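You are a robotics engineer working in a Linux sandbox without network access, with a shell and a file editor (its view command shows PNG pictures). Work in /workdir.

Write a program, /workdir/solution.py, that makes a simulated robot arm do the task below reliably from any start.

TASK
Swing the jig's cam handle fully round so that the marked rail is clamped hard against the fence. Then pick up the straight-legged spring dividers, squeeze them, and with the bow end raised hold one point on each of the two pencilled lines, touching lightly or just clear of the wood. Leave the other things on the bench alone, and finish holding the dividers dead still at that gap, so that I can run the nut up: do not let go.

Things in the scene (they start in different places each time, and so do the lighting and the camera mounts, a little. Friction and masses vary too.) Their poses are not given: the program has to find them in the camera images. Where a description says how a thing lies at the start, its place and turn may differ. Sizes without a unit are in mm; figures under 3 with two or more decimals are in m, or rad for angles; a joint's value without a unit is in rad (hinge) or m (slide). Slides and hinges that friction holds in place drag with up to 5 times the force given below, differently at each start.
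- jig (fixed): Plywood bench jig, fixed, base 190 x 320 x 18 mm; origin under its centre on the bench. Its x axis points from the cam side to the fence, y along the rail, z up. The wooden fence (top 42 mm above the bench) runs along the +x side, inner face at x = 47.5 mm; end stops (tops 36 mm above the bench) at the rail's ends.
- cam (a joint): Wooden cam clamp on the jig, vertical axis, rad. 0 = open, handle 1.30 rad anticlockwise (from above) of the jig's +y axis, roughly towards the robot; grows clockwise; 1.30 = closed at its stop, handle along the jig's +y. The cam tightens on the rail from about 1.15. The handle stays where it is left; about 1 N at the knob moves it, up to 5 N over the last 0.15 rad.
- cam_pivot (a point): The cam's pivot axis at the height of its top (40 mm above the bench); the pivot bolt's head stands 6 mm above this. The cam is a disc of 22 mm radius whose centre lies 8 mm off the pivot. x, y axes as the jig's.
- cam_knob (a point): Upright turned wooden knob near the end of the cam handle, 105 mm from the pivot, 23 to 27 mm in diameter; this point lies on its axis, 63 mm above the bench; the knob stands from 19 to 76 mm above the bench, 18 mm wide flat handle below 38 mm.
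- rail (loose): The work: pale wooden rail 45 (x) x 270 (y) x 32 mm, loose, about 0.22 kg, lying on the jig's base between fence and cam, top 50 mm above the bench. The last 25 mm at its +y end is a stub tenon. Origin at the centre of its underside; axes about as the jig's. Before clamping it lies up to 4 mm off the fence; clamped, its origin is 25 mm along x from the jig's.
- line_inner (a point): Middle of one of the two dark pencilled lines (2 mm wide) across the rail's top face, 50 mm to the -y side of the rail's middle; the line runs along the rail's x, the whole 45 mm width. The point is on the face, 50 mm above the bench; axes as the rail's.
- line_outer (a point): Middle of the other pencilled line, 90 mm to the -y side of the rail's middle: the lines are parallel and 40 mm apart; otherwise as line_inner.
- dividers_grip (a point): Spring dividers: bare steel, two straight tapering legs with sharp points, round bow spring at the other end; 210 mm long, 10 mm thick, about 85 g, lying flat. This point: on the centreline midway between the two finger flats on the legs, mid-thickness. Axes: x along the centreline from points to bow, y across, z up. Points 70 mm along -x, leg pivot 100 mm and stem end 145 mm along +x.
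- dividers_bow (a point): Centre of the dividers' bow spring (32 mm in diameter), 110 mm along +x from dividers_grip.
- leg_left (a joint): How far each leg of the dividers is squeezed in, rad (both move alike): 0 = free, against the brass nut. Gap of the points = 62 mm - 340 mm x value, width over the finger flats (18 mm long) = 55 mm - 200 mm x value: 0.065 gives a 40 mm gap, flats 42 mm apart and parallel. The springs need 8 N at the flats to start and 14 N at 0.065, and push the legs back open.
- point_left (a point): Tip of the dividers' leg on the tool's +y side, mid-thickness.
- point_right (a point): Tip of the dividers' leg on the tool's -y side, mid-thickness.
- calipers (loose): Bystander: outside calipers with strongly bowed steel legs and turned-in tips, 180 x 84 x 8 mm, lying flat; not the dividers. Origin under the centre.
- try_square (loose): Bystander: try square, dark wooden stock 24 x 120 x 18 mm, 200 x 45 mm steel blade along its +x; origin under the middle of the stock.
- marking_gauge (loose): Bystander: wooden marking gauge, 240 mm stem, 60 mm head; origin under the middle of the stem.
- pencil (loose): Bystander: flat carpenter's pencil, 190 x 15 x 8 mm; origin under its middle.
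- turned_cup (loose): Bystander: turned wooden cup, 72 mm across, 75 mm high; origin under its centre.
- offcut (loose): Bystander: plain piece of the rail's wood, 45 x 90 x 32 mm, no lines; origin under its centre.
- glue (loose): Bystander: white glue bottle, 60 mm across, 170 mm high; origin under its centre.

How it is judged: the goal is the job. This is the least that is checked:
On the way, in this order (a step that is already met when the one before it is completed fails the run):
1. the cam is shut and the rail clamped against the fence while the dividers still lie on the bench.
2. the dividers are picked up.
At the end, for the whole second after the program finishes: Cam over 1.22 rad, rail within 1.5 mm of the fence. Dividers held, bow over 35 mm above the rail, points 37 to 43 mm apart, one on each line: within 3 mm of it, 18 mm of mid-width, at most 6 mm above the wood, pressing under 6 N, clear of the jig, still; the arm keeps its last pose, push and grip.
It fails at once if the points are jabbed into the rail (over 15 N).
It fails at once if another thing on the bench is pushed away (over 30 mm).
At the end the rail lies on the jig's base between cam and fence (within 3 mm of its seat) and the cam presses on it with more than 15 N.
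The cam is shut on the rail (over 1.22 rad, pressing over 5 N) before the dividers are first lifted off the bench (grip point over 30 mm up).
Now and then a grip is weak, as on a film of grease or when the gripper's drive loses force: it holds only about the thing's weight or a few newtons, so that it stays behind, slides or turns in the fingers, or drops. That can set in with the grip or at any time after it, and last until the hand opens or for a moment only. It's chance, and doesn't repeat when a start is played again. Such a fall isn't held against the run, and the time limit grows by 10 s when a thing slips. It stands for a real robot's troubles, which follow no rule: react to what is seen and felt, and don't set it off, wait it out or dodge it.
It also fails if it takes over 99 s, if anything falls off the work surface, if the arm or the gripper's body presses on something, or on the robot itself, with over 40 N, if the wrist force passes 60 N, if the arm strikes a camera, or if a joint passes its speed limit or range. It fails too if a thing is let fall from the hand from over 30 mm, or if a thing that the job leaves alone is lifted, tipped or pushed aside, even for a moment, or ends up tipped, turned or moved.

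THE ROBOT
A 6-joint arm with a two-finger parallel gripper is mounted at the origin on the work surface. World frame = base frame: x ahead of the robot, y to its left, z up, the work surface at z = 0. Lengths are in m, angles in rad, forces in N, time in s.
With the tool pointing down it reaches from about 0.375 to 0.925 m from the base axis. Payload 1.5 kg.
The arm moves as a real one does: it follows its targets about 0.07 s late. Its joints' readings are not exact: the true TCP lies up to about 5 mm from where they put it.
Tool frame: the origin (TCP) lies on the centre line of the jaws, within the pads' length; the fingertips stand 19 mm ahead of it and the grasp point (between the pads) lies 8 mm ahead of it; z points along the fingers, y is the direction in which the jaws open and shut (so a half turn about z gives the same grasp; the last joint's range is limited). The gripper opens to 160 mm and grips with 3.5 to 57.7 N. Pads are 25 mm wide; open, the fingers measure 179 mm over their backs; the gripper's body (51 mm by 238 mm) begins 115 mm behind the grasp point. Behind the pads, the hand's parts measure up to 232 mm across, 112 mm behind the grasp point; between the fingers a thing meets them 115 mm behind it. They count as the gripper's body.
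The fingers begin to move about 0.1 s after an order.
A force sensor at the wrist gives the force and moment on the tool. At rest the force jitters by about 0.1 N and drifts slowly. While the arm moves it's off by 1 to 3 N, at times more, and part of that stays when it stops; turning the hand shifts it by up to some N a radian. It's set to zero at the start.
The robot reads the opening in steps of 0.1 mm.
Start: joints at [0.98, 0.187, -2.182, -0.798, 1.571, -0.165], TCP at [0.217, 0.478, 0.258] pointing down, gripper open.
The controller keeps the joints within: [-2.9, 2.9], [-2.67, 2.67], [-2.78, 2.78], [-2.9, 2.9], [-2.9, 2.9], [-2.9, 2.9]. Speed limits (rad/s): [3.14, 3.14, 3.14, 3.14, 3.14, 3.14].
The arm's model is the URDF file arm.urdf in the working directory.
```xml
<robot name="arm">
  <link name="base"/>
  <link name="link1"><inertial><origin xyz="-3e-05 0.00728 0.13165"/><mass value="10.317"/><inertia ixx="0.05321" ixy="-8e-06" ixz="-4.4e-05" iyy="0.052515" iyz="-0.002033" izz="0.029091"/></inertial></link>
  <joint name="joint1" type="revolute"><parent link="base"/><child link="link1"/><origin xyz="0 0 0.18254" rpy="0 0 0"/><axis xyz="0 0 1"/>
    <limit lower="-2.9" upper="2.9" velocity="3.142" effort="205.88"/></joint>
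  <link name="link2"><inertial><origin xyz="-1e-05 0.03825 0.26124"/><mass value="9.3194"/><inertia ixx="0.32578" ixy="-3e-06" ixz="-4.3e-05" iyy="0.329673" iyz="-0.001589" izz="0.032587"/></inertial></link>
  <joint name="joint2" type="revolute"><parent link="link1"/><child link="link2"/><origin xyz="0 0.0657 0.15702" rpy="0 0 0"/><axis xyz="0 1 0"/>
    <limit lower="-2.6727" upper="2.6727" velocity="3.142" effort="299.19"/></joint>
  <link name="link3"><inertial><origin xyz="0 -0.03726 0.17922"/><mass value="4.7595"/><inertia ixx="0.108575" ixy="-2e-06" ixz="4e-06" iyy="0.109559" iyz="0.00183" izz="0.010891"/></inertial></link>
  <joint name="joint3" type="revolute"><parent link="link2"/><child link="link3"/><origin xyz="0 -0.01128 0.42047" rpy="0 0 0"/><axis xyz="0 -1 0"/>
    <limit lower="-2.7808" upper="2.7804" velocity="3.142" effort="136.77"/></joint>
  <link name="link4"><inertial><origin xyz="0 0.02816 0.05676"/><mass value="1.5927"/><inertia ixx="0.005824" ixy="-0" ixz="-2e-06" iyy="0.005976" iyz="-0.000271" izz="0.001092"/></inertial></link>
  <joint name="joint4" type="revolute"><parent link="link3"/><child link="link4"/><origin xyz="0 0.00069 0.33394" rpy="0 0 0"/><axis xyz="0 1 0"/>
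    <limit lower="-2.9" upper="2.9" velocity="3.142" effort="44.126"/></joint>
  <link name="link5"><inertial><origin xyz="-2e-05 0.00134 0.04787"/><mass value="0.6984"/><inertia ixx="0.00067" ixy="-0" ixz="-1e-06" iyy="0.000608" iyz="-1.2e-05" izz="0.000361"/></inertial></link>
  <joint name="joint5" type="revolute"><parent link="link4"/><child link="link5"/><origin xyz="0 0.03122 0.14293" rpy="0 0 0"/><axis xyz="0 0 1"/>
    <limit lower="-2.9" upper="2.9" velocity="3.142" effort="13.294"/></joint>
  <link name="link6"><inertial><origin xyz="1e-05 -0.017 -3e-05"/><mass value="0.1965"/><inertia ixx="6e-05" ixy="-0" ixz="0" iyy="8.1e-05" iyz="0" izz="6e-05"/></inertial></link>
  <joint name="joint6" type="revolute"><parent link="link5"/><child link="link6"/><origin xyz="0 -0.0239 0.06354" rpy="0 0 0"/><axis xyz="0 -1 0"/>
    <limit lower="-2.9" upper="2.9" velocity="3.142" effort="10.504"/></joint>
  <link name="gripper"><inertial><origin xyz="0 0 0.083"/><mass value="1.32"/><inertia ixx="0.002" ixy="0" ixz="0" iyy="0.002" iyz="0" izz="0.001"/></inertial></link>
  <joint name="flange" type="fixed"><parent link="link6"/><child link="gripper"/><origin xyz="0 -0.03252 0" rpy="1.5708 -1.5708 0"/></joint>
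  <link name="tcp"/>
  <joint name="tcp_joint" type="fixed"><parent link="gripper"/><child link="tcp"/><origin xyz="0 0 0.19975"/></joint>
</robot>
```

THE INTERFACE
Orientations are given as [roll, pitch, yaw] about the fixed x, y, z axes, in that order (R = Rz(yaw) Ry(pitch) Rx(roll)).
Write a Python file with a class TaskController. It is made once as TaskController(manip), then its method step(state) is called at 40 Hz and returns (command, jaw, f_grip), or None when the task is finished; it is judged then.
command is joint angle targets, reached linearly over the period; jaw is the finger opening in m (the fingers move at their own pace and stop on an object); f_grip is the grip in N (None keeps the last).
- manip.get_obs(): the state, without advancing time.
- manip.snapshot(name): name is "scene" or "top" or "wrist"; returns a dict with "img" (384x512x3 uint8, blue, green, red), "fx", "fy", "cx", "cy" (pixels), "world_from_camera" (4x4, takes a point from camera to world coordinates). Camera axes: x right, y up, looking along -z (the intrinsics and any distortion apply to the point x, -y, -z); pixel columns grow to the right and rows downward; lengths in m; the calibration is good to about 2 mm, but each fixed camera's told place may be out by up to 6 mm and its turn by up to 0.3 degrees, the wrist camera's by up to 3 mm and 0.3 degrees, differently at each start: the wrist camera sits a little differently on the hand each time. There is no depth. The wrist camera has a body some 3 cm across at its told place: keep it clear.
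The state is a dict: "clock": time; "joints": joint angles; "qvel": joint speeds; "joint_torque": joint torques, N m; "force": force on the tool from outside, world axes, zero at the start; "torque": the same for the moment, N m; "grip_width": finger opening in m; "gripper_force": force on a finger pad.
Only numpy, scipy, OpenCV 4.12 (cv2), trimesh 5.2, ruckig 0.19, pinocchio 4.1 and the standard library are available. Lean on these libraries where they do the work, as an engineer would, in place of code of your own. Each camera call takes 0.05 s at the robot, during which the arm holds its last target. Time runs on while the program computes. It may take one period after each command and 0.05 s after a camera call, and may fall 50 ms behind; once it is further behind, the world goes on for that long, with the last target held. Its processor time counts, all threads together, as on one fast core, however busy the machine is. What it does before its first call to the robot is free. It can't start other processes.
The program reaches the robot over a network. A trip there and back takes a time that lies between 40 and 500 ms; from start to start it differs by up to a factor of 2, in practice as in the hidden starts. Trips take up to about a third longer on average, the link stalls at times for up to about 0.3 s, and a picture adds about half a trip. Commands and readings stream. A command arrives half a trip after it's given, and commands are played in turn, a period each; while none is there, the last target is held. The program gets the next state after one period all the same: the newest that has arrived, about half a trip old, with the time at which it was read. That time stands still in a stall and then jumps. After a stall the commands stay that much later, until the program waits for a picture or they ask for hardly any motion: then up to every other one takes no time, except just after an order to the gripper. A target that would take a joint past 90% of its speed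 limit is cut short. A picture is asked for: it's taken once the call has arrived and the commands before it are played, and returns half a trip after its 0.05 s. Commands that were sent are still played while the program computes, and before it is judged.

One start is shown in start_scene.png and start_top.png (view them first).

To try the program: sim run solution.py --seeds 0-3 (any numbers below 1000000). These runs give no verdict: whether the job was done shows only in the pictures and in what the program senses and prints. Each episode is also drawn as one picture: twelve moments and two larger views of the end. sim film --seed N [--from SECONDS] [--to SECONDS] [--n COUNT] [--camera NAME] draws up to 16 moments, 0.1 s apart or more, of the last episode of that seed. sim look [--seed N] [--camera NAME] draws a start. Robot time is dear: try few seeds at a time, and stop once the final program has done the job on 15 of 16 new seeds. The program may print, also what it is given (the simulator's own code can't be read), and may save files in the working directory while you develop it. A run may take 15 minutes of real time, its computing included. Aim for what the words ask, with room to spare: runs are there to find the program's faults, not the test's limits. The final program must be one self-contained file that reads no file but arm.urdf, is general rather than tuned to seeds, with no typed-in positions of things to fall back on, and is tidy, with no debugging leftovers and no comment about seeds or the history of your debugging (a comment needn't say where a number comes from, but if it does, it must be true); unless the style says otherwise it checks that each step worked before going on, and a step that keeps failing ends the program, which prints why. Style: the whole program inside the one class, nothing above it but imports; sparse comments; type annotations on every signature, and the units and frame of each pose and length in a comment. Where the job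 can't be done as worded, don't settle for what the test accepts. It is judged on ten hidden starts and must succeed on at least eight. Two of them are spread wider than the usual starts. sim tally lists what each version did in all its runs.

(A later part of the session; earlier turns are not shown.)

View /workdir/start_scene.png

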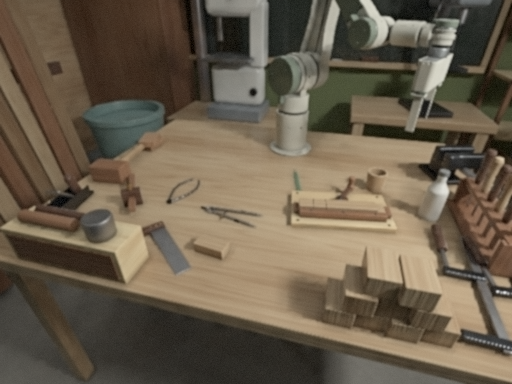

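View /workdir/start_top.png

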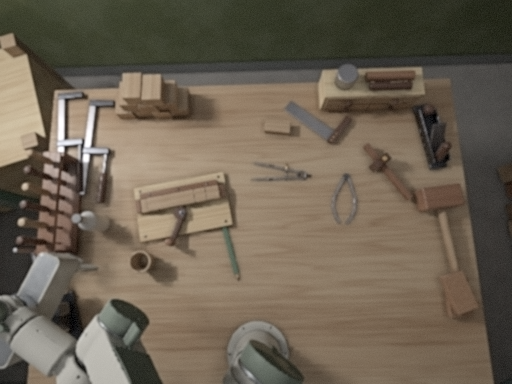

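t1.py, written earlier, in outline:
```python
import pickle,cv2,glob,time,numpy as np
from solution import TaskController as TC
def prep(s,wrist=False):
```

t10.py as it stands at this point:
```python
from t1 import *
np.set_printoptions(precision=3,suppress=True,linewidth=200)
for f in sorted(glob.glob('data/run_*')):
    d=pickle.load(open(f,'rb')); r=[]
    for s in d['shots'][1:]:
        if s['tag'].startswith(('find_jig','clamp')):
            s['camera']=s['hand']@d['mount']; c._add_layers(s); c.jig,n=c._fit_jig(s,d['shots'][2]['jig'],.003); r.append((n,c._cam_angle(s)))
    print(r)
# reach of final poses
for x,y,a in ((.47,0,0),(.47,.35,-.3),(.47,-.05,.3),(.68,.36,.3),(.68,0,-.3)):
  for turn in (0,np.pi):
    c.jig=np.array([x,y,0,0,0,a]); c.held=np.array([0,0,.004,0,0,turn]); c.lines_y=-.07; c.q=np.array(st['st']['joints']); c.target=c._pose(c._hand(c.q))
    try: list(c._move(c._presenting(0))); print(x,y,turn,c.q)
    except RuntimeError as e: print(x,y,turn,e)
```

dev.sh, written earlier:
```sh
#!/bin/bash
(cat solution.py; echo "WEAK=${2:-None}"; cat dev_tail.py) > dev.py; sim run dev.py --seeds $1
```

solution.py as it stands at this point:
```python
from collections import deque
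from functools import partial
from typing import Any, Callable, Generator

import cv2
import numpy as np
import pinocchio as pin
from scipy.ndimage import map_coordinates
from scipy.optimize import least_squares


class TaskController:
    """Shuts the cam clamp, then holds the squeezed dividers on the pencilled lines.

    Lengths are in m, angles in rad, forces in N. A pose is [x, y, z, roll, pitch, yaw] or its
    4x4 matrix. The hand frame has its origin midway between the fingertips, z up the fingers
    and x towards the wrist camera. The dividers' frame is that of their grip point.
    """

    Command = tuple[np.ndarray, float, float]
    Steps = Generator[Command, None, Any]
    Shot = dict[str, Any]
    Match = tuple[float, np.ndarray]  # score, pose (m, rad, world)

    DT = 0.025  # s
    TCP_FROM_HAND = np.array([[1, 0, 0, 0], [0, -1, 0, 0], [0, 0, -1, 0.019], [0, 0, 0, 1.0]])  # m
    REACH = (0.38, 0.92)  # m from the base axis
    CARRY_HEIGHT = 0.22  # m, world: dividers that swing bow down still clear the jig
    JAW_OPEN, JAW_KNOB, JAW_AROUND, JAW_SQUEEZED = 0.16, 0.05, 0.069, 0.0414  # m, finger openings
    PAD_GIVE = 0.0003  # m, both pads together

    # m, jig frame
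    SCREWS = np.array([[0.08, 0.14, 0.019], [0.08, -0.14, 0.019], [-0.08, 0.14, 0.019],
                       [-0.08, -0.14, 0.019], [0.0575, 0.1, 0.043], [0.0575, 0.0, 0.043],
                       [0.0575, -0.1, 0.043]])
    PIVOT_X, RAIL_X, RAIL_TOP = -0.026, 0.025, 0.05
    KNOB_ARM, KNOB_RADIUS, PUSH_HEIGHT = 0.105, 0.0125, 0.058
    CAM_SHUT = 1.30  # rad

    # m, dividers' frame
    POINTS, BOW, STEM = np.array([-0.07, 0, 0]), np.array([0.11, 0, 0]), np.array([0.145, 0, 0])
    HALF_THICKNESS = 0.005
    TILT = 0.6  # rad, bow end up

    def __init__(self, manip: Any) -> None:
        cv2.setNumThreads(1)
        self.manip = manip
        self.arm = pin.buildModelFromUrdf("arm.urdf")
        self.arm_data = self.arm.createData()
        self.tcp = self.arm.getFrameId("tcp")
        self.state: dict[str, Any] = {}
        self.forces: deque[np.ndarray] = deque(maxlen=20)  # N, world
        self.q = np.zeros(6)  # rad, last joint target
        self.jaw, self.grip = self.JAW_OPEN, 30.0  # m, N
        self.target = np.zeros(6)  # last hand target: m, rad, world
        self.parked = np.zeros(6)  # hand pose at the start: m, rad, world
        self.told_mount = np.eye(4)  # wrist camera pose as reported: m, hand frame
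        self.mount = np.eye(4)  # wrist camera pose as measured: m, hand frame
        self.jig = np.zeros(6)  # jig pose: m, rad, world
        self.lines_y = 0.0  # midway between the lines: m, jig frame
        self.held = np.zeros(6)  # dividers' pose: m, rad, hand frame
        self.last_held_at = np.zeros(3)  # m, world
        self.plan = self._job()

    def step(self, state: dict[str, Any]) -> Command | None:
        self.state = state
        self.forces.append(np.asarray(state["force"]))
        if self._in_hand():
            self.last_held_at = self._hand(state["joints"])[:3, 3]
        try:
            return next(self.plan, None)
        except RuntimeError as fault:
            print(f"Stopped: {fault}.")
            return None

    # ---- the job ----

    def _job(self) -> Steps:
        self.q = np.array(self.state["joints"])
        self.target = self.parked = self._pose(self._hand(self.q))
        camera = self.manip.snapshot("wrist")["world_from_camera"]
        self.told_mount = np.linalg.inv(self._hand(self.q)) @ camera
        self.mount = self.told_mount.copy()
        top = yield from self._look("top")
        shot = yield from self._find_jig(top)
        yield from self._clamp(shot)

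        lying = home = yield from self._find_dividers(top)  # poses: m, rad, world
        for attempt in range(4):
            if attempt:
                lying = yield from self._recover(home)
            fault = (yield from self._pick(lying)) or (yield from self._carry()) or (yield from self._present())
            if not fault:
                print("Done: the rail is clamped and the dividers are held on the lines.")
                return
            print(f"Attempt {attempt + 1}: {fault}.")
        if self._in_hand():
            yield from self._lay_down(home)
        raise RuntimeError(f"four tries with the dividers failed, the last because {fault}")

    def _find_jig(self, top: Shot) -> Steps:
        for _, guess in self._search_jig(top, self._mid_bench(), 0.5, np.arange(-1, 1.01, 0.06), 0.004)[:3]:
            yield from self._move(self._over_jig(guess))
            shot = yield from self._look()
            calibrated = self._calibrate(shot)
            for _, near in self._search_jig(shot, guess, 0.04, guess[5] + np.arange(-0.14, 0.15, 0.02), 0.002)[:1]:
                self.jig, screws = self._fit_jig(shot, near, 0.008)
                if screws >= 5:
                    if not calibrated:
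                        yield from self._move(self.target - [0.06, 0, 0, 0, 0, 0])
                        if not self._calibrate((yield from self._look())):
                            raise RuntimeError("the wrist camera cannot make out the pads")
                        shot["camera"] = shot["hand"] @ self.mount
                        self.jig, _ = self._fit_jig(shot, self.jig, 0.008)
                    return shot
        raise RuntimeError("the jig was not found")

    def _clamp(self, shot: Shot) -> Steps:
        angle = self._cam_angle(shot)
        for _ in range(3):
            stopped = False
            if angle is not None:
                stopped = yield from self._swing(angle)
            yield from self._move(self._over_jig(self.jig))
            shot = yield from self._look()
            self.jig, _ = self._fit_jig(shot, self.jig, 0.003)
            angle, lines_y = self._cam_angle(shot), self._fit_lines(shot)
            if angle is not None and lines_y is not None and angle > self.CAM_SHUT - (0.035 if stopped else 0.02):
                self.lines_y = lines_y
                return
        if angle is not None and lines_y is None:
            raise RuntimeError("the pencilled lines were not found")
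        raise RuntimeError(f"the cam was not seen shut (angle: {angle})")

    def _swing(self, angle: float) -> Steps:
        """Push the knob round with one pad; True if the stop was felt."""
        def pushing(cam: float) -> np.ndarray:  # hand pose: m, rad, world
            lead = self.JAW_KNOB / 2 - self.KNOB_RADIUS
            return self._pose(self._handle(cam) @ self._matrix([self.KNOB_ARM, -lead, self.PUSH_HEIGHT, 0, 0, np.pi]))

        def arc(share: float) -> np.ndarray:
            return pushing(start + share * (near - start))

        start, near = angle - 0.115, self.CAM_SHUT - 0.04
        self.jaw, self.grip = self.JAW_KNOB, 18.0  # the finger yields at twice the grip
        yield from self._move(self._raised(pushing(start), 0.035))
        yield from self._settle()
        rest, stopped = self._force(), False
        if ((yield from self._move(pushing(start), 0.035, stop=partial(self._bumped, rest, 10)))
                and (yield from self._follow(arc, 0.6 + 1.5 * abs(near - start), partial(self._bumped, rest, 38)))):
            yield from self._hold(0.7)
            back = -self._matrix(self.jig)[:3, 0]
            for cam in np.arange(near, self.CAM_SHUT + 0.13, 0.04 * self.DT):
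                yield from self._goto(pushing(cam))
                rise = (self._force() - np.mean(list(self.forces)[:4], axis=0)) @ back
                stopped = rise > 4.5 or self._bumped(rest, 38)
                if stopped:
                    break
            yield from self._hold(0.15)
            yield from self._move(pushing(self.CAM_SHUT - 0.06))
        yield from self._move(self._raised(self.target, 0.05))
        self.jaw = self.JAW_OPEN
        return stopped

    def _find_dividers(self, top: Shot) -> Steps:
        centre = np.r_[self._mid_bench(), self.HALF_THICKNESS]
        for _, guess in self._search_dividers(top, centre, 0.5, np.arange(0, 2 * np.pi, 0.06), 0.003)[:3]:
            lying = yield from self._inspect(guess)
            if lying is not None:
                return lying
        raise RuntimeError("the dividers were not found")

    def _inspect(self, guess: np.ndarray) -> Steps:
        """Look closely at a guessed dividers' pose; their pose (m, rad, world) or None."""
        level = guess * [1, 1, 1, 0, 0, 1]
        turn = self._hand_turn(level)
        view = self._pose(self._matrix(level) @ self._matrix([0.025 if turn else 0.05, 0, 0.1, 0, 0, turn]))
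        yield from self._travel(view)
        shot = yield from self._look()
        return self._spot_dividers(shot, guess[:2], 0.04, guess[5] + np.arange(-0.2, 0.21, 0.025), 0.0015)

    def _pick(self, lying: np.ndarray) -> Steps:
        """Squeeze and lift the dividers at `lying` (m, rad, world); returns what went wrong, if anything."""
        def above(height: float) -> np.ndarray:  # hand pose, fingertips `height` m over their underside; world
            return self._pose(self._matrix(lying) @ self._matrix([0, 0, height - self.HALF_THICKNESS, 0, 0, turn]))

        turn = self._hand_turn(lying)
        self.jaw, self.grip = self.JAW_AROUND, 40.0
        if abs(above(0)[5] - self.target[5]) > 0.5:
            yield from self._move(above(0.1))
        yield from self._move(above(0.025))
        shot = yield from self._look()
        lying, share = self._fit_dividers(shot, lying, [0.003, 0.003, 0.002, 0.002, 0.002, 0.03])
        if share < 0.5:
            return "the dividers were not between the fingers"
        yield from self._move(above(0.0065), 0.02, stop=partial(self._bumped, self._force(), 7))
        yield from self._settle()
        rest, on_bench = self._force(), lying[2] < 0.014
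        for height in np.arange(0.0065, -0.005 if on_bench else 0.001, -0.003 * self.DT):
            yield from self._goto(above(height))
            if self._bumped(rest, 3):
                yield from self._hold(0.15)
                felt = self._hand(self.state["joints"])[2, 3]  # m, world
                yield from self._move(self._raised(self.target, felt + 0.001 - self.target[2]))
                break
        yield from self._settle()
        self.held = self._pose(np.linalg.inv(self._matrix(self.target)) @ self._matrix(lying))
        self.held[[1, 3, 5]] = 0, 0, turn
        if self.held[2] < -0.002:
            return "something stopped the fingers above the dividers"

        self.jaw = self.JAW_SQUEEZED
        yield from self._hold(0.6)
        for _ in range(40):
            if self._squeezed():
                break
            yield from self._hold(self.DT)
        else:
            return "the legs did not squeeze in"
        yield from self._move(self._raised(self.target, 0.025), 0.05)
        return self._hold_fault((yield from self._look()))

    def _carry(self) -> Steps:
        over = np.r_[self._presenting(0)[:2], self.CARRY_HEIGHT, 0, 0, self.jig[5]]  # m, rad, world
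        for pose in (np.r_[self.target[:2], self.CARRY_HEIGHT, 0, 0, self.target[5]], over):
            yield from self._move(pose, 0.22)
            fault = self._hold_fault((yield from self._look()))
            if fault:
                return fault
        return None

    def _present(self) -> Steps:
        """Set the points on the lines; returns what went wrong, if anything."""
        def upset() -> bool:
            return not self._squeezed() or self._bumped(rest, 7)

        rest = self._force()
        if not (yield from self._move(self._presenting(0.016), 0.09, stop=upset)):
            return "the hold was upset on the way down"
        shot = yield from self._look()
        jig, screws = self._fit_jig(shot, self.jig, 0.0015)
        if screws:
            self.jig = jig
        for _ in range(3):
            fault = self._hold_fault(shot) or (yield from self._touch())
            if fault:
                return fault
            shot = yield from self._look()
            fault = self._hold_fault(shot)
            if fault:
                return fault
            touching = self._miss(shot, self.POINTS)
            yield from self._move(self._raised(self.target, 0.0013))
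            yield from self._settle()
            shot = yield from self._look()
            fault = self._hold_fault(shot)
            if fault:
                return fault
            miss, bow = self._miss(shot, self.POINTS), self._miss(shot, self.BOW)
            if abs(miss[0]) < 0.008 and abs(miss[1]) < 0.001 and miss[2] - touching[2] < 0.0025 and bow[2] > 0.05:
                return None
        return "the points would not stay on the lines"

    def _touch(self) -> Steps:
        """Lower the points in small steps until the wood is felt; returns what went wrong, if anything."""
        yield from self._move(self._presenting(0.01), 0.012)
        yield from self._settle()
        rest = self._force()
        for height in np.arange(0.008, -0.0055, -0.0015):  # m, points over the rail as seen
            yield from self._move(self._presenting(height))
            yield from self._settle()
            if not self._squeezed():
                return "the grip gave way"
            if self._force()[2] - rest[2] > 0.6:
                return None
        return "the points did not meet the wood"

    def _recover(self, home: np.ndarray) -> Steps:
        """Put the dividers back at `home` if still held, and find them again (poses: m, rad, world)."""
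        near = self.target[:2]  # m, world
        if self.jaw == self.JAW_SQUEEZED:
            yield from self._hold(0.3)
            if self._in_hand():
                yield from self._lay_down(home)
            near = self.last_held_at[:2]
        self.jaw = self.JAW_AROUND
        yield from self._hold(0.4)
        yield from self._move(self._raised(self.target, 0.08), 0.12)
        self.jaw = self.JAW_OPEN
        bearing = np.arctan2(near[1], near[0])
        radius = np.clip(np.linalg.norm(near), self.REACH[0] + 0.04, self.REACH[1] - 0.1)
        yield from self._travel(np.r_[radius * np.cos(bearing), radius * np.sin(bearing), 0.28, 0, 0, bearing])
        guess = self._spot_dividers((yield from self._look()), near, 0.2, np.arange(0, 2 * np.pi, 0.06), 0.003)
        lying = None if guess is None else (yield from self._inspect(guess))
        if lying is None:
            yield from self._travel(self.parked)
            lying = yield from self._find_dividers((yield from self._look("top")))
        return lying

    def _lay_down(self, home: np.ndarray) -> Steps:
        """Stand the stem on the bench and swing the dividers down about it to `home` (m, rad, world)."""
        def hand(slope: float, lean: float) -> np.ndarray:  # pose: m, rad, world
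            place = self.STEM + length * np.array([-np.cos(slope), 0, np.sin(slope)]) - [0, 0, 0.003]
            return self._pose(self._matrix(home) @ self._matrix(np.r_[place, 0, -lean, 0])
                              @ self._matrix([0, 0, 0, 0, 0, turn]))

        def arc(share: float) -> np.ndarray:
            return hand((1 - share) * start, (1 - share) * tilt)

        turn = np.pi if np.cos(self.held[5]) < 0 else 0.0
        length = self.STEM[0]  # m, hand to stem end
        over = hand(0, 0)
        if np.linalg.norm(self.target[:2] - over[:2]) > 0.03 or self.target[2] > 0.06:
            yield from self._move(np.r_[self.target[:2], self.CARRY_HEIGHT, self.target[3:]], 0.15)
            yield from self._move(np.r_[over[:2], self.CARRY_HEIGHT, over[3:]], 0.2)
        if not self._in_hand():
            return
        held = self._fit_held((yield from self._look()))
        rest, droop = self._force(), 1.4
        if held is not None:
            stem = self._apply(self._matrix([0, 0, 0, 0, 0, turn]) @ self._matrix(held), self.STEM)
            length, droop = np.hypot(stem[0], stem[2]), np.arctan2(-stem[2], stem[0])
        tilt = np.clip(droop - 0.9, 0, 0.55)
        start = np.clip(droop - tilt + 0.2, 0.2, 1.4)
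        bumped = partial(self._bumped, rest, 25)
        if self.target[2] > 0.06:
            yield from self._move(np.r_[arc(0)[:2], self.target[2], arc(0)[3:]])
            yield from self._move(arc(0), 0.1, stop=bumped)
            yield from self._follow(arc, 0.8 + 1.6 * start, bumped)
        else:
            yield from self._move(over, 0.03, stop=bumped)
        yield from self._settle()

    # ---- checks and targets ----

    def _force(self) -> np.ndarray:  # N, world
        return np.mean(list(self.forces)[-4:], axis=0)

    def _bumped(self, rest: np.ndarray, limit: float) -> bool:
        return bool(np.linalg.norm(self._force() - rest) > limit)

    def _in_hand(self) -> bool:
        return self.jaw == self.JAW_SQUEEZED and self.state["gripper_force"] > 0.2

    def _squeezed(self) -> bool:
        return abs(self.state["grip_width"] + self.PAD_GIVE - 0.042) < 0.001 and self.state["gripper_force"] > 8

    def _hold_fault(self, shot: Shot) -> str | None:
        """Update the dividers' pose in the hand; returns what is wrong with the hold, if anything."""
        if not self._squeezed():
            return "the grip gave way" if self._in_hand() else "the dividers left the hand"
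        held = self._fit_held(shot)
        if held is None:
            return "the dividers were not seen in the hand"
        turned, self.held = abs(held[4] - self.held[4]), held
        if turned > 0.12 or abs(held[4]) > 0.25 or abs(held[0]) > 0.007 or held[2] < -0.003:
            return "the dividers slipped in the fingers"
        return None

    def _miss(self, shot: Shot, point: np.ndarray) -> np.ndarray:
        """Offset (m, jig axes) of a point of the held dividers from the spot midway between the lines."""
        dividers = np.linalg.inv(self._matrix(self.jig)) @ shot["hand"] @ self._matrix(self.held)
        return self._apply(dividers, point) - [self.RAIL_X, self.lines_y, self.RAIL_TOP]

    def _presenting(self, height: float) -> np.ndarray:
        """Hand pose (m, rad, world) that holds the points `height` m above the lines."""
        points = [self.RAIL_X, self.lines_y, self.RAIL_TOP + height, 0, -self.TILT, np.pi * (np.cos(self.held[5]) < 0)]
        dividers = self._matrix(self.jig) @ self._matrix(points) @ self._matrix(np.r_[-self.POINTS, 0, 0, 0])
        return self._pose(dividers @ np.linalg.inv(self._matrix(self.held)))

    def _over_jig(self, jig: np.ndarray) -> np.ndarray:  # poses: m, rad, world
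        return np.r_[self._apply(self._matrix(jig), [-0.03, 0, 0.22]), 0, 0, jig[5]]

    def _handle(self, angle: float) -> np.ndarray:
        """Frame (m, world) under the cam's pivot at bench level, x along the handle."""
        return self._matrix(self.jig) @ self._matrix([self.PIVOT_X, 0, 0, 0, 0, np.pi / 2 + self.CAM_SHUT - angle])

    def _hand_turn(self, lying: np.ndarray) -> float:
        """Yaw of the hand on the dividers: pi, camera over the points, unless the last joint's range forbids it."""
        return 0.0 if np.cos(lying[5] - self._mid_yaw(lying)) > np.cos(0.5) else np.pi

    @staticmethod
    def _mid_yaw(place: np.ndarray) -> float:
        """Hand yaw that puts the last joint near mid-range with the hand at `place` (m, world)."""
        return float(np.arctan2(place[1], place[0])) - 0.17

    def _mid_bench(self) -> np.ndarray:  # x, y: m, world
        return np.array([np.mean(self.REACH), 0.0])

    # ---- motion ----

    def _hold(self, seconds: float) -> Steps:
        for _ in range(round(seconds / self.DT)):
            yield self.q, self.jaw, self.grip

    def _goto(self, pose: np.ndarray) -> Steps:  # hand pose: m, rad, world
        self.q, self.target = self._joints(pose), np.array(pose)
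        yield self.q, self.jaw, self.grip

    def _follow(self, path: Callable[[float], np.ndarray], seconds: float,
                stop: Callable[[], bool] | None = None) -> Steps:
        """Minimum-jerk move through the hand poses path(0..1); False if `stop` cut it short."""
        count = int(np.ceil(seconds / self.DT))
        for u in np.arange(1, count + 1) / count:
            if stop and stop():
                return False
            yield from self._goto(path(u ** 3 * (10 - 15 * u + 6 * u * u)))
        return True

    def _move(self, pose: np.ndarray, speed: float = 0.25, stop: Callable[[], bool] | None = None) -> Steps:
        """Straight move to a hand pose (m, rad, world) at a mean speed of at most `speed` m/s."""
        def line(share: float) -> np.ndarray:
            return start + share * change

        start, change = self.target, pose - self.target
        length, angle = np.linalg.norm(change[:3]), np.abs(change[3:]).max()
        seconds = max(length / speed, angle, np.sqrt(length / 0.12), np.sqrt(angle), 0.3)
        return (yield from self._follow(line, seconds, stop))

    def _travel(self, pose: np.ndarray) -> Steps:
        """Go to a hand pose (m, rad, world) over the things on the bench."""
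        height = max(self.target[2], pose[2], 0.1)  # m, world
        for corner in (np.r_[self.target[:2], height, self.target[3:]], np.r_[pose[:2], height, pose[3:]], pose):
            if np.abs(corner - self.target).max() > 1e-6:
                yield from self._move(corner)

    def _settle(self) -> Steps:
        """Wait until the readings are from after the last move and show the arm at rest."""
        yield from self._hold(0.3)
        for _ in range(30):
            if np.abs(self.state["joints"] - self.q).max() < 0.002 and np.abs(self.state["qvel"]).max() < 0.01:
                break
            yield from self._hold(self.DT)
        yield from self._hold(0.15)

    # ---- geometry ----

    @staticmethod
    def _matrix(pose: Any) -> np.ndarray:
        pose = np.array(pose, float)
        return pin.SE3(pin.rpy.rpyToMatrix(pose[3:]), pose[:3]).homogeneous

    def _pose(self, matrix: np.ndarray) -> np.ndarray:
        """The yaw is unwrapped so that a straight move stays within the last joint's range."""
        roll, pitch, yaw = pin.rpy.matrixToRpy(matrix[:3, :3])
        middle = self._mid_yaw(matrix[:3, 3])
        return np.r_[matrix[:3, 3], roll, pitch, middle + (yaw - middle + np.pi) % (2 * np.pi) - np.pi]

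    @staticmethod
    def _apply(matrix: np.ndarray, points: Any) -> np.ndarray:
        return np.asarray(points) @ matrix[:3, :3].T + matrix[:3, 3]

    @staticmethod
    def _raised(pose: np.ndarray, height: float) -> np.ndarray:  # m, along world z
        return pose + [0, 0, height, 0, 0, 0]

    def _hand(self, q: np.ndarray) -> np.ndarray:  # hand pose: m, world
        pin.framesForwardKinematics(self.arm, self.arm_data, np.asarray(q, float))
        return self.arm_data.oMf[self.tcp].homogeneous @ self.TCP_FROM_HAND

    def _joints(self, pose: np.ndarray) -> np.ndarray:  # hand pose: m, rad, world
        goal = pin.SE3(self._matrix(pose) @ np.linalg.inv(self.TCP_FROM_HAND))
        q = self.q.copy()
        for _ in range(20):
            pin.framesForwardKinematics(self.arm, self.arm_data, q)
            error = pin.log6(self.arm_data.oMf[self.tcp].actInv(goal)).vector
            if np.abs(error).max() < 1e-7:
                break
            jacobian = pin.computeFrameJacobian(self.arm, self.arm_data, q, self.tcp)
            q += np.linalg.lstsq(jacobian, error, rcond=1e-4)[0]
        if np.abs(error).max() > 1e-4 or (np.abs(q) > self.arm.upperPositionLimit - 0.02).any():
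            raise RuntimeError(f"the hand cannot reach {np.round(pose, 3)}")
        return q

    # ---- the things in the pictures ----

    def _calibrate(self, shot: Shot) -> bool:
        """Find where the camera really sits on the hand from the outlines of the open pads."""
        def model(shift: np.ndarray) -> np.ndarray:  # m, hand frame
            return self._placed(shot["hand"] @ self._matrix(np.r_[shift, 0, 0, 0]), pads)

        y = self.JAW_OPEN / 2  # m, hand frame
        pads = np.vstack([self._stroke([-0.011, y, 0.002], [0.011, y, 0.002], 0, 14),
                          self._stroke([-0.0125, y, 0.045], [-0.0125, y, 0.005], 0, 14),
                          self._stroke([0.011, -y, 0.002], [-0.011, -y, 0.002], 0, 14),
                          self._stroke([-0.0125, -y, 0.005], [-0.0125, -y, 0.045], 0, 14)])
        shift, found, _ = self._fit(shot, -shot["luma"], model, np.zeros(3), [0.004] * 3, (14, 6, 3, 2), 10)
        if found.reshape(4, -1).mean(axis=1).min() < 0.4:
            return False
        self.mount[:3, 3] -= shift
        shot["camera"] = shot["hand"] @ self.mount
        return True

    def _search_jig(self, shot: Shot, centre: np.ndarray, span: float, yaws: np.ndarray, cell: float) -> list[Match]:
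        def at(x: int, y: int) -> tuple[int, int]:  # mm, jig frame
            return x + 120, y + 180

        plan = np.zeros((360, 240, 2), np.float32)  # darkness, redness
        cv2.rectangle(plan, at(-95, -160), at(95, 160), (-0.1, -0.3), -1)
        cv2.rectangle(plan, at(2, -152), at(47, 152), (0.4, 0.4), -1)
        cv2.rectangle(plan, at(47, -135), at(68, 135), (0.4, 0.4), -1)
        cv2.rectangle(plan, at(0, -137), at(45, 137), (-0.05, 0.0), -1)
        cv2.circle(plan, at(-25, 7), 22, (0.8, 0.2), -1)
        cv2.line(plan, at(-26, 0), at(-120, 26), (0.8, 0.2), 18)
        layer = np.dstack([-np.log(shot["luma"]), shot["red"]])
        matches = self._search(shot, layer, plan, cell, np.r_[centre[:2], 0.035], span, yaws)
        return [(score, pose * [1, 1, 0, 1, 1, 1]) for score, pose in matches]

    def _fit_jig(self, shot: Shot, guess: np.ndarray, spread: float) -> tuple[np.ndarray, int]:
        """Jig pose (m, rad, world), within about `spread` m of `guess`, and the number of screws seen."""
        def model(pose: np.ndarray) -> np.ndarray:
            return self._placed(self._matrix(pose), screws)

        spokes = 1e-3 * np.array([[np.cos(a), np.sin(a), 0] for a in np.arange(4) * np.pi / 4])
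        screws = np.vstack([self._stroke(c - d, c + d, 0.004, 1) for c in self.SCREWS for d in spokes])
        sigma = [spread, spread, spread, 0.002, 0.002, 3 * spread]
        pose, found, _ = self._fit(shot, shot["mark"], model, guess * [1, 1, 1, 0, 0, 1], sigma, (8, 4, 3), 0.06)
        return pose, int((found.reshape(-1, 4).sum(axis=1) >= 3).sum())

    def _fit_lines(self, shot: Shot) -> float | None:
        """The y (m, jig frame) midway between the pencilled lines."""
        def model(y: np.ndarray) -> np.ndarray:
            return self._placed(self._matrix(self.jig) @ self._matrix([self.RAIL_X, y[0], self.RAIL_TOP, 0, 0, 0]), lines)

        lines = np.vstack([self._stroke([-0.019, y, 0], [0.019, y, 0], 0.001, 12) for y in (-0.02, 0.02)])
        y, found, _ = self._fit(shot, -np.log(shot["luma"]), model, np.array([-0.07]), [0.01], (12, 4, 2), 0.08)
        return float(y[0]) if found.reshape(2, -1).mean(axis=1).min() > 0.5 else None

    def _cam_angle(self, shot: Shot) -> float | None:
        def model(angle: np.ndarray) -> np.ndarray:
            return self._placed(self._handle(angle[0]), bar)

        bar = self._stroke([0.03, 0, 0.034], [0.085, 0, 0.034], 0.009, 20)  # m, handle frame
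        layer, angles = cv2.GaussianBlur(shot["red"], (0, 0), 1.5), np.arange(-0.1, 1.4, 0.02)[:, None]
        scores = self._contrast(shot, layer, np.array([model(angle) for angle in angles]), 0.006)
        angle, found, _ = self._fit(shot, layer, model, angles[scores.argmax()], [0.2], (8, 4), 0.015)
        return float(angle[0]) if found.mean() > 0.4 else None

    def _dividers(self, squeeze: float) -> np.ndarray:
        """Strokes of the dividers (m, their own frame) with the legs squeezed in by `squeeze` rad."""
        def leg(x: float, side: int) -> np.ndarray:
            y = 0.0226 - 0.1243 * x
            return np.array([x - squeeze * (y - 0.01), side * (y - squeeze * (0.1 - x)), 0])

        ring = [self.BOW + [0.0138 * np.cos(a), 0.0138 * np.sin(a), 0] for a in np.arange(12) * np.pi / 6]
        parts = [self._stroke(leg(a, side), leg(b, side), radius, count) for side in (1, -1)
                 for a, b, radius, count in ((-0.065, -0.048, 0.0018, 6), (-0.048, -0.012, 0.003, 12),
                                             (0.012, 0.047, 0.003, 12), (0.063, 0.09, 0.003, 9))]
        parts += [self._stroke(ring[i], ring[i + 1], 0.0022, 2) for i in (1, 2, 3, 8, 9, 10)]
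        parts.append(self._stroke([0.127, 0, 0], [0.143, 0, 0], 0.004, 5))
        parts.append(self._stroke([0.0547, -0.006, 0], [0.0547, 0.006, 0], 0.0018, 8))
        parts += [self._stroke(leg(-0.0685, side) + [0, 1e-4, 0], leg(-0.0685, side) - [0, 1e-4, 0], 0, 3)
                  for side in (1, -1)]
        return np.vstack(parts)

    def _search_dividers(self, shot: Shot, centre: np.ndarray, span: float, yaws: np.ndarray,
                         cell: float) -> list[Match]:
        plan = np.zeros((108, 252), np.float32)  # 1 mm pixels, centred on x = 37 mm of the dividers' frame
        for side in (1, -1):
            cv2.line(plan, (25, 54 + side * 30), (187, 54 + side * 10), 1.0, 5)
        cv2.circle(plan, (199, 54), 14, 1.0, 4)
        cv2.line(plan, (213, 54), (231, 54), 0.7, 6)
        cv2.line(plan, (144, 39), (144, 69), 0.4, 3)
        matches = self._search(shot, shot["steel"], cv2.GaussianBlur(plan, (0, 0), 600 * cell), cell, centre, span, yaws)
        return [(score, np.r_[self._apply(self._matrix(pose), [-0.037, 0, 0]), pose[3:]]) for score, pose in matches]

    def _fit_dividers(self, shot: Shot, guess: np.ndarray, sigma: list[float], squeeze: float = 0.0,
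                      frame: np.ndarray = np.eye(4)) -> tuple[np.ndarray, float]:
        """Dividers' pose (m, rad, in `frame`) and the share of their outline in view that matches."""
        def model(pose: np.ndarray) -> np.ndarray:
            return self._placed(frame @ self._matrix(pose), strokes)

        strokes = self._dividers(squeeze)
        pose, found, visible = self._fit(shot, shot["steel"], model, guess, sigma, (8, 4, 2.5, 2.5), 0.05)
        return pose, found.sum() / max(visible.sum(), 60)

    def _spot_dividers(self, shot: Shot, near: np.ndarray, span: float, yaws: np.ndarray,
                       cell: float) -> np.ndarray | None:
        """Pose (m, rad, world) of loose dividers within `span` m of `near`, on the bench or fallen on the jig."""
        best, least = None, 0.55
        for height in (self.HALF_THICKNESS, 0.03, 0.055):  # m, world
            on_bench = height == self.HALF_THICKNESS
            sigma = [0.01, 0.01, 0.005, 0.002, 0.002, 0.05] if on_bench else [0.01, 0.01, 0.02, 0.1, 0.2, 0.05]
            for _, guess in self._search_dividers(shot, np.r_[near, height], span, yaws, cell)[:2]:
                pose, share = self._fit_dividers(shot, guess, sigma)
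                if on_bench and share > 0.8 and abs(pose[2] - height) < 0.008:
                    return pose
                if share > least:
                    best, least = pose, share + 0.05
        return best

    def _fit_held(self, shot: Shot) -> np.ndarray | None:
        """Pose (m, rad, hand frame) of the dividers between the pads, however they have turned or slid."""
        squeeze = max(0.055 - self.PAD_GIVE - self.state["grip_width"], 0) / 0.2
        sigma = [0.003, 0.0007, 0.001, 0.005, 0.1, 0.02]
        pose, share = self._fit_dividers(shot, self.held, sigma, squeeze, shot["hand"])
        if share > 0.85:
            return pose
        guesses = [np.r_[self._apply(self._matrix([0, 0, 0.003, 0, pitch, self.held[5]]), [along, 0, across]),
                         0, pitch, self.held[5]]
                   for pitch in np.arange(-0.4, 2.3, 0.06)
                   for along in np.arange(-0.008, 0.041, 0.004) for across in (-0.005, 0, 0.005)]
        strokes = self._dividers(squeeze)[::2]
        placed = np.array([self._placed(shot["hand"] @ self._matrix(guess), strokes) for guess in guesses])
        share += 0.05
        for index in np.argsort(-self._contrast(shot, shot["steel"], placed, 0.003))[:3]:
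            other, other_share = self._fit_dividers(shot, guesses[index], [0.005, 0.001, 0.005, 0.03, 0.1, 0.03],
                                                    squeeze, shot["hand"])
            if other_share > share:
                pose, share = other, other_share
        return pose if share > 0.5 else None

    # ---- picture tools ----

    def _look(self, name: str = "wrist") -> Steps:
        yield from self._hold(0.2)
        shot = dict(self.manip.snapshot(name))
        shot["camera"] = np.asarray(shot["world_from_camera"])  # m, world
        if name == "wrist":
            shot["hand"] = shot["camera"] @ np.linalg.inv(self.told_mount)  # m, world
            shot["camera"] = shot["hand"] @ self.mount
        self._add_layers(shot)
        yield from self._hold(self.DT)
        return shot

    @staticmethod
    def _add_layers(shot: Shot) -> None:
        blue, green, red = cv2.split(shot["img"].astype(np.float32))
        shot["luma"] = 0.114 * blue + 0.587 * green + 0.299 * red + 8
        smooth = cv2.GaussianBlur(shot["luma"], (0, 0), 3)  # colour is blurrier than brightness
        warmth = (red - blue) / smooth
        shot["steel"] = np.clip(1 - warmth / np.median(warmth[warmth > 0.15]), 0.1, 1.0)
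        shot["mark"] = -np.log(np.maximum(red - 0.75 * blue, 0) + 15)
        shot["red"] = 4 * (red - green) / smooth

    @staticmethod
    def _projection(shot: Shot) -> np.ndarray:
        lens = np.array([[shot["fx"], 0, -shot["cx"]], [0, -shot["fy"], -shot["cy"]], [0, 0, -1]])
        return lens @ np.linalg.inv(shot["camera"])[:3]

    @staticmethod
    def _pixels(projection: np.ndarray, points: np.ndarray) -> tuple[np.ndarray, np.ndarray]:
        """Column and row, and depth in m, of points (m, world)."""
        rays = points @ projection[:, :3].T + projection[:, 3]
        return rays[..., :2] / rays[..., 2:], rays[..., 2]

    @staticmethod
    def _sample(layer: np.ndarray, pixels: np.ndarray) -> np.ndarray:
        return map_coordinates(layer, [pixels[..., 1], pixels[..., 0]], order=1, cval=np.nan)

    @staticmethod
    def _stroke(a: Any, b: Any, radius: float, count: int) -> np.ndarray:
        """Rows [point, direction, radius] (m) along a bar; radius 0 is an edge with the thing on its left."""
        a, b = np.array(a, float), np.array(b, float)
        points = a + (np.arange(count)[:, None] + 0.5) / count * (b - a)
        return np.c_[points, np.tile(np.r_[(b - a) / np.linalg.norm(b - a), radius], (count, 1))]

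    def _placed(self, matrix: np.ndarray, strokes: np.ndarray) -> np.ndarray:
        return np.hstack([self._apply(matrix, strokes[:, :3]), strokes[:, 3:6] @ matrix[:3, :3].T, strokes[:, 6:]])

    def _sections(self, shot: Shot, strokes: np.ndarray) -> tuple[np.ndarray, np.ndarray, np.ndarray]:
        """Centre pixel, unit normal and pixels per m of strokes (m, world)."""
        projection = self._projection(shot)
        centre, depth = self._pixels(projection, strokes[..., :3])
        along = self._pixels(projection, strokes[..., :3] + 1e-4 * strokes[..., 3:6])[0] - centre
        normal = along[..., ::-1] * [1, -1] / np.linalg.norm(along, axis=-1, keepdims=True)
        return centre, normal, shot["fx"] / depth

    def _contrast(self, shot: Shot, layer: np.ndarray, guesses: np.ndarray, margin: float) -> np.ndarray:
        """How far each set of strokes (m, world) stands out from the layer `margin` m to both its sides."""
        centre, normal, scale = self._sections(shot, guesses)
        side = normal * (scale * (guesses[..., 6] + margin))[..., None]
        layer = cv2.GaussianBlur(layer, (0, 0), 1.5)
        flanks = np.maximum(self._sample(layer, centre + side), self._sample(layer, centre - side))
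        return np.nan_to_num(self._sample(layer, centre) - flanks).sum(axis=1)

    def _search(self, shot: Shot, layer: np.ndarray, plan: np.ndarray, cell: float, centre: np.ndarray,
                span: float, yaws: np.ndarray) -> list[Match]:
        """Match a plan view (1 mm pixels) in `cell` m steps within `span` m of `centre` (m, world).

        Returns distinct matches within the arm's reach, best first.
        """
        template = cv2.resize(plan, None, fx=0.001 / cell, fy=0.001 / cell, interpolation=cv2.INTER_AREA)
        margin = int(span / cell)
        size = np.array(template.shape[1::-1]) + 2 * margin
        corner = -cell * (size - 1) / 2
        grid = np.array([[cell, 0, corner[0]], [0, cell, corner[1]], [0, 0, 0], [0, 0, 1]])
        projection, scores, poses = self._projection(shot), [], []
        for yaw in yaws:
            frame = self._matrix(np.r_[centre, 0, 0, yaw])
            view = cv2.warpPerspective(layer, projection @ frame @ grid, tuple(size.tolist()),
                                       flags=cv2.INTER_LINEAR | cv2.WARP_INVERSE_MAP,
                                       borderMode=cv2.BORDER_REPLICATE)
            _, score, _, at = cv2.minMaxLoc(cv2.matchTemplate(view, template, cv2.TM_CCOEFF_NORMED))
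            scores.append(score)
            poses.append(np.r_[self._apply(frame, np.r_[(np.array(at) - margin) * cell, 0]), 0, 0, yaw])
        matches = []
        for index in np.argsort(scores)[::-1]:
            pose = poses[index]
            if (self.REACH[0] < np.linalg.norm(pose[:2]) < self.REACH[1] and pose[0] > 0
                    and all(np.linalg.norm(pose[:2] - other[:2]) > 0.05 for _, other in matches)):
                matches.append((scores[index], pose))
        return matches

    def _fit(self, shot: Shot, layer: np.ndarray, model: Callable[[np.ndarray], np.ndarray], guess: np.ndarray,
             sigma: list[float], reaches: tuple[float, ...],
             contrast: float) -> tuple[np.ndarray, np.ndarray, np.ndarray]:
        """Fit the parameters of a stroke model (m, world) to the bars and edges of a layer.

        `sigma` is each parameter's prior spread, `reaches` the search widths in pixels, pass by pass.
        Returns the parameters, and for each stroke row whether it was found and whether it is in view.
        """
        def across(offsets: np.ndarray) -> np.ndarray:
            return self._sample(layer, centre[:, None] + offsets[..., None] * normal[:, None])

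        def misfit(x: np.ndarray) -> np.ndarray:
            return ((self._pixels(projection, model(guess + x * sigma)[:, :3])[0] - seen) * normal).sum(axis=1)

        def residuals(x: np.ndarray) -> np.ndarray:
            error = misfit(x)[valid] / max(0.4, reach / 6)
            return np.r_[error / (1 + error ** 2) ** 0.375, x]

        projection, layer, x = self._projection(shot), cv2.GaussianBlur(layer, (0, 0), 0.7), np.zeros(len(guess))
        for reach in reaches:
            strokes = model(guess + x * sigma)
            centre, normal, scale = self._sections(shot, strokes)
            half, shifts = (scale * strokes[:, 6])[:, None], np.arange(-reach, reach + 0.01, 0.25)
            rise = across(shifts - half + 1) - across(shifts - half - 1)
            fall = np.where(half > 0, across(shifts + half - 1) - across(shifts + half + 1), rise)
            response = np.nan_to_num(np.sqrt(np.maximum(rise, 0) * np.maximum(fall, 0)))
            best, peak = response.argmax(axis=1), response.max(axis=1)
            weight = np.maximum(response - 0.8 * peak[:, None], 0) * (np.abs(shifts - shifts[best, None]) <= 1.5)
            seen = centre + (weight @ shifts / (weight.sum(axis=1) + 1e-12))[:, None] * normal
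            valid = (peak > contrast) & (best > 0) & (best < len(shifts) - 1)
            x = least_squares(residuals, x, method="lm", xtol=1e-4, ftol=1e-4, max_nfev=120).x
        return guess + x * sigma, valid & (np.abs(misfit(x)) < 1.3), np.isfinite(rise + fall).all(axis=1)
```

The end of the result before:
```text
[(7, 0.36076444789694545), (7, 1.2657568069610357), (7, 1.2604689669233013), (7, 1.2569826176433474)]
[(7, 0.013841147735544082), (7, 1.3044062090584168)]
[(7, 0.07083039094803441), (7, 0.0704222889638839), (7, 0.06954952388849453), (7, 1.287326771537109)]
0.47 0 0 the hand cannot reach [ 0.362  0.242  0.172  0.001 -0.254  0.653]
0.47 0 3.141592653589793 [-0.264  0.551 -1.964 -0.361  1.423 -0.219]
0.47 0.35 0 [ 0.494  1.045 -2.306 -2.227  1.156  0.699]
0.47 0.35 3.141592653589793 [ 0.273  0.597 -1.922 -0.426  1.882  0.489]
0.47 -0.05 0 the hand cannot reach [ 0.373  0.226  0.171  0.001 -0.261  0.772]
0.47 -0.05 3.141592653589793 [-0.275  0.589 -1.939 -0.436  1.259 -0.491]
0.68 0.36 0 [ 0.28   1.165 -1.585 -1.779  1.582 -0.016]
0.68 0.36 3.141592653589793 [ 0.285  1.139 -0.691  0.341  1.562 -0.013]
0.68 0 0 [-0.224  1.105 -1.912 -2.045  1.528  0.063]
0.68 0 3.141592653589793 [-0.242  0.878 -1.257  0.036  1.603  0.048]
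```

```bash
cd /workdir; cat > t10.py <<'E'
from t1 import *
np.set_printoptions(precision=3,suppress=True,linewidth=200)
for f in sorted(glob.glob('data/run_*')):
    d=pickle.load(open(f,'rb')); c.jig=d['shots'][2]['jig']
    L=[l for l in d['log'] if l['tag']=='clamp/swing' and l['target'][2]<.06]
    P=np.array([c._apply(np.linalg.inv(c._handle(1.3)),c._hand(l['joints'])[:3,3]) for l in L]); print(1.3+(-P[:,1].min()-.0125)/.105, max(np.linalg.norm(l['force']) for l in L))
for x,y,a in ((.47,0,0),(.47,.35,-.3),(.45,-.05,.3),(.68,.36,.3),(.72,.36,-.3)):
  for turn in (0,np.pi):
    c.jig=np.array([x,y,0,0,0,a]); c.held=np.array([0,0,.004,0,0,turn]); c.lines_y=-.07; c.q=np.array(st['st']['joints']); c.target=c._pose(c._hand(c.q))
    try:
        list(c._move(np.array([.6,.1,.22,0,0,0])));list(c._move(np.r_[c._presenting(0)[:2],.22,0,0,a])); print(c.q,end=' ');list(c._move(c._presenting(0))); print(x,y,turn,c.q)
    except RuntimeError as e: print(x,y,turn,e)
E
python t10.py
```

```text
1.3180930676810603 20.837223339318868
1.311312631388267 18.70140482587871
1.3173346086205913 18.235615217949082
[-0.28   0.293 -2.11  -0.832  1.571 -0.28 ] 0.47 0 0 [-0.388  1.205 -2.473 -2.672  1.786 -0.325]
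[-0.357  0.051 -2.433 -0.913  1.571 -0.357] 0.47 0 3.141592653589793 [-0.264  0.551 -1.964 -0.361  1.423 -0.219]
[ 0.306  0.35  -2.02  -0.799  1.571  0.606] 0.47 0.35 0 [ 0.494  1.045 -2.306 -2.227  1.156  0.699]
[ 0.444  0.196 -2.253 -0.877  1.571  0.744] 0.47 0.35 3.141592653589793 [ 0.273  0.597 -1.922 -0.426  1.882  0.489]
[-0.32   0.293 -2.11  -0.832  1.571 -0.62 ] 0.45 -0.05 0 [-0.533  1.108 -2.487 -2.456  2.002 -0.737]
[-0.474  0.084 -2.395 -0.909  1.571 -0.774] 0.45 -0.05 3.141592653589793 [-0.284  0.561 -2.004 -0.476  1.254 -0.5  ]
[ 0.284  0.866 -1.061 -0.357  1.571 -0.016] 0.68 0.36 0 [ 0.28   1.165 -1.585 -1.779  1.582 -0.016]
[ 0.281  0.604 -1.574 -0.607  1.571 -0.019] 0.68 0.36 3.141592653589793 [ 0.285  1.139 -0.691  0.341  1.562 -0.013]
[ 0.226  0.819 -1.156 -0.404  1.571  0.526] 0.72 0.36 0 [ 0.338  1.133 -1.58  -1.645  1.228  0.549]
[ 0.309  0.618 -1.548 -0.595  1.571  0.609] 0.72 0.36 3.141592653589793 [ 0.205  1.05  -0.919  0.141  1.848  0.428]
```

```bash
cd /workdir; python - <<'E'
s=open('solution.py').read()
def rep(a,b):
    global s
    assert s.count(a)==1,(a,s.count(a)); s=s.replace(a,b)
rep("    TILT = 0.6  # rad, bow end up\n","")
rep('''        points = [self.RAIL_X, self.lines_y, self.RAIL_TOP + height, 0, -self.TILT, np.pi * (np.cos(self.held[5]) < 0)]
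''','''        if np.cos(self.held[5]) < 0:
            tilt, turn = 0.45, np.pi
        else:  # bow outwards: steep to clear things at the back of the bench, shallow where the wrist would fold
            tilt, turn = np.interp(np.linalg.norm(self.jig[:2]), [0.52, 0.68], [0.38, 0.6]), 0.0
        points = [self.RAIL_X, self.lines_y, self.RAIL_TOP + height, 0, -tilt, turn]
''')
old=s[s.index("    def _clamp"):s.index("    def _swing")]
rep(old,'''    def _clamp(self, shot: Shot) -> Steps:
        angle = self._cam_angle(shot)
        for _ in range(3):
            stop = None if angle is None else (yield from self._swing(angle))
            yield from self._move(self._over_jig(self.jig))
            shot = yield from self._look()
            self.jig, _ = self._fit_jig(shot, self.jig, 0.003)
            angle, lines_y = self._cam_angle(shot), self._fit_lines(shot)
            if stop is None or stop < self.CAM_SHUT - 0.025:
                fault = "the cam handle was not found" if angle is None else "the cam did not reach its stop"
            elif angle is not None and angle < self.CAM_SHUT - 0.09:
                fault = "the cam did not stay shut"
            elif lines_y is None:
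                fault = "the pencilled lines were not found"
            else:
                self.lines_y = lines_y
                return
        raise RuntimeError(fault)

''')
rep('"""Push the knob round with one pad; True if the stop was felt."""','"""Push the knob round with one pad; returns the cam angle at which it was felt to stop, if it was."""')
rep("rest, stopped = self._force(), False","rest, stop = self._force(), None")
rep('''                stopped = rise > 4.5 or self._bumped(rest, 38)
                if stopped:
                    break
            yield from self._hold(0.15)
''','''                if rise > 4.5 or self._bumped(rest, 38):
                    yield from self._hold(0.3)
                    hand = self._apply(np.linalg.inv(self._handle(self.CAM_SHUT)), self._hand(self.state["joints"])[:3, 3])
                    stop = self.CAM_SHUT - (hand[1] + self.state["grip_width"] / 2 - self.KNOB_RADIUS) / self.KNOB_ARM
                    break
''')
rep("        return stopped\n","        return stop\n")
open('solution.py','w').write(s)
E
sed -i "s/^    def _lay_down/    def _pick(s,*a):\n        r=yield from super()._pick(*a); L=[l for l in s.log if l['tag'].startswith('pick')]; s.p('pick zmin %.1f fmax %.1f'%(min(l['target'][2] for l in L)*1e3,max(np.linalg.norm(l['force']) for l in L))); return r\n    def _lay_down/" dev_tail.py; ./dev.sh 4-7
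```

```text
seed 4: ran (41.42 s, 0.58 s of it while the program computed)
  peaks (forces smoothed over 0.04 s; joint_speed as a share of its limit): {'wrist_N': 20.36, 'joint_speed': 0.67}
  printed:
    0.9 search [0.62, 0.33, 0.32] [ 0.64  0.06  0.04  0.    0.   -0.04]
    4.0 cal True [-2.17  0.08  1.37]
    4.0 jig [648.04  61.72   1.73   0.78  -0.66  -7.91] 7
    4.0 cam 0.369
    12.8 stopped 1.3186082713504024
    14.9 jig [647.99  61.63   1.64   0.73  -0.5   -7.88] 7
    14.9 cam 1.306
    14.9 search [0.66, 0.51, 0.46] [ 0.58 -0.22  0.01  0.    0.    6.18]
    18.4 spot [ 566.23 -220.97    6.66   -0.05    1.14 6165.45]
    26.5 held [ 1.18  0.56  3.16  0.93 20.01 -1.29] miss [-173.21 -205.66  -18.33] w 41.7 
    26.5 pick zmin 0.9 fmax 20.7
    28.3 held [ 1.07  0.61  2.63  1.53 25.08 -1.4 ] miss [-173.97 -204.8   172.2 ] w 41.7 
    30.4 held [ 1.15  0.63  2.88  2.76 30.26 -1.95] miss [ -9.14   0.84 172.53] w 41.7 
    32.4 jig [647.42  60.76   2.74  -0.15  -0.2   -7.91] 2
    32.4 held [ 1.12  0.56  3.15  3.17 25.04 -1.74] miss [ 2.43  0.15 16.55] w 41.7 
    38.6 held [ 1.37  0.62  1.66  3.05  2.81 -2.38] miss [ 2.09  0.03 -1.7 ] w 41.7 
    39.9 held [  1.4    0.6    1.19   2.96 -10.48  -2.3 ] miss [ 2.5   0.06 -2.03] w 41.7 
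    Done: the rail is clamped and the dividers are held on the lines.
    data/run_1799216585666438131.pkl w 41.7 f 13.7
seed 5: ran (43.16 s, 0.5 s of it while the program computed)
  peaks (forces smoothed over 0.04 s; joint_speed as a share of its limit): {'wrist_N': 17.65, 'joint_speed': 0.64}
  printed:
    0.7 search [0.37, 0.36, 0.28] [ 0.62  0.18  0.04  0.    0.   -0.1 ]
    3.5 cal True [-3.75  0.62  0.57]
    3.5 jig [ 628.73  191.47    2.08    0.76   -0.76 -100.62] 7
    3.5 cam 0.013
    12.9 stopped 1.3104691850486654
    15.0 jig [ 628.71  191.54    2.06    0.7    -0.69 -100.54] 7
    15.0 cam 1.271
    15.0 search [0.76, 0.48, 0.4] [ 0.5  -0.23  0.01  0.    0.    0.3 ]
    19.5 spot [ 465.8  -247.66    9.01   -0.02   -0.19  328.63]
    28.2 held [  -1.19    0.01    4.92    0.44  -20.94 3145.64] miss [-206.68 -411.72  -20.41] w 41.7 
    28.2 pick zmin 0.8 fmax 14.0
    30.0 held [  -1.3     0.07    4.77    1.01  -14.76 3145.38] miss [-207.39 -411.02  171.15] w 41.7 
    33.2 held [  -0.91    0.17    4.95    1.31  -21.81 3145.92] miss [  4.99   0.44 171.16] w 41.7 
    35.2 jig [629.05 190.81   1.94   0.06  -0.   -99.53] 1
    35.2 held [  -1.67    0.24    4.58    1.84  -11.68 3145.69] miss [-0.82  1.   16.87] w 41.7 
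    40.4 held [  -1.71    0.21    4.72    2.27   -0.15 3145.05] miss [ 0.48 -0.11  2.91] w 41.7 
    41.7 held [  -1.95    0.21    4.59    2.83   -5.13 3145.05] miss [-0.23 -0.05  3.72] w 41.7 
    Done: the rail is clamped and the dividers are held on the lines.
    data/run_1799216590419493358.pkl w 41.7 f 13.7
seed 6: ran (8.9 s, 0.24 s of it while the program computed)
  peaks (forces smoothed over 0.04 s; joint_speed as a share of its limit): {'wrist_N': 1.97, 'joint_speed': 0.31}
  printed:
    0.7 search [0.56, 0.3, 0.28] [0.6  0.24 0.04 0.   0.   0.02]
    3.4 cal True [-1.36  0.96 -2.87]
    3.4 jig [610.11 247.58  11.14  -0.07   0.05  -2.76] 1
    5.1 cal True [-1.4   0.86 -2.98]
    5.1 jig [654.24  99.39  -3.67  -0.02  -0.04 509.69] 1
    7.5 cal True [-1.46  0.86 -2.96]
    7.5 jig [ 735.85 -360.2     0.99    0.01   -0.   -777.91] 0
    Stopped: the jig was not found.
    data/run_1799216546994218061.pkl w 160.0 f 0.0
seed 7: ran (40.63 s, 0.53 s of it while the program computed)
  peaks (forces smoothed over 0.04 s; joint_speed as a share of its limit): {'wrist_N': 21.09, 'joint_speed': 0.85}
  printed:
    0.6 search [0.54, 0.34, 0.31] [ 0.51  0.2   0.04  0.    0.   -0.16]
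    3.1 cal True [-1.39 -0.5  -1.25]
    3.1 jig [ 514.    210.2     1.78    1.02    0.06 -121.93] 7
    3.1 cam 0.366
    12.3 stopped 1.3226605740790782
    14.4 jig [ 514.02  210.13    1.86    1.03    0.09 -122.12] 7
    14.4 cam 1.312
    14.4 search [0.79, 0.49, 0.47] [ 0.47 -0.2   0.01  0.    0.    4.92]
    18.1 spot [ 464.62 -168.91   10.08    0.02   -0.02 4930.36]
    26.8 held [  -1.02    0.61    5.71    0.47  -10.78 3142.95] miss [ -52.26 -247.43  -19.03] w 41.7 
    26.8 pick zmin 0.8 fmax 13.9
    28.5 held [  -1.04    0.56    4.98    0.99  -16.94 3142.6 ] miss [ -53.2  -246.88  171.31] w 41.7 
    30.9 held [  -1.5     0.82    4.77    1.34  -15.82 3144.13] miss [  3.71   0.72 171.83] w 41.7 
    32.8 jig [ 514.33  209.33    1.4     0.47   -0.59 -122.34] 1
    32.8 held [  -1.71    0.85    4.65    1.86  -14.06 3143.75] miss [-0.26  0.77 16.62] w 41.7 
    38.0 held [  -1.77    0.81    4.88    2.27    2.18 3142.49] miss [ 0.68 -0.18  3.34] w 41.7 
    39.2 held [  -1.88    0.82    4.73    2.81   -6.73 3142.6 ] miss [-0.06 -0.12  3.82] w 41.7 
    Done: the rail is clamped and the dividers are held on the lines.
    data/run_1799216585813871086.pkl w 41.7 f 13.7
seed 4 drawn, picture: /workdir/pics/film_11_4.png
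seed 5 drawn, picture: /workdir/pics/film_11_5.png
seed 6 drawn, picture: /workdir/pics/film_11_6.png
seed 7 drawn, picture: /workdir/pics/film_11_7.png
4 run
```

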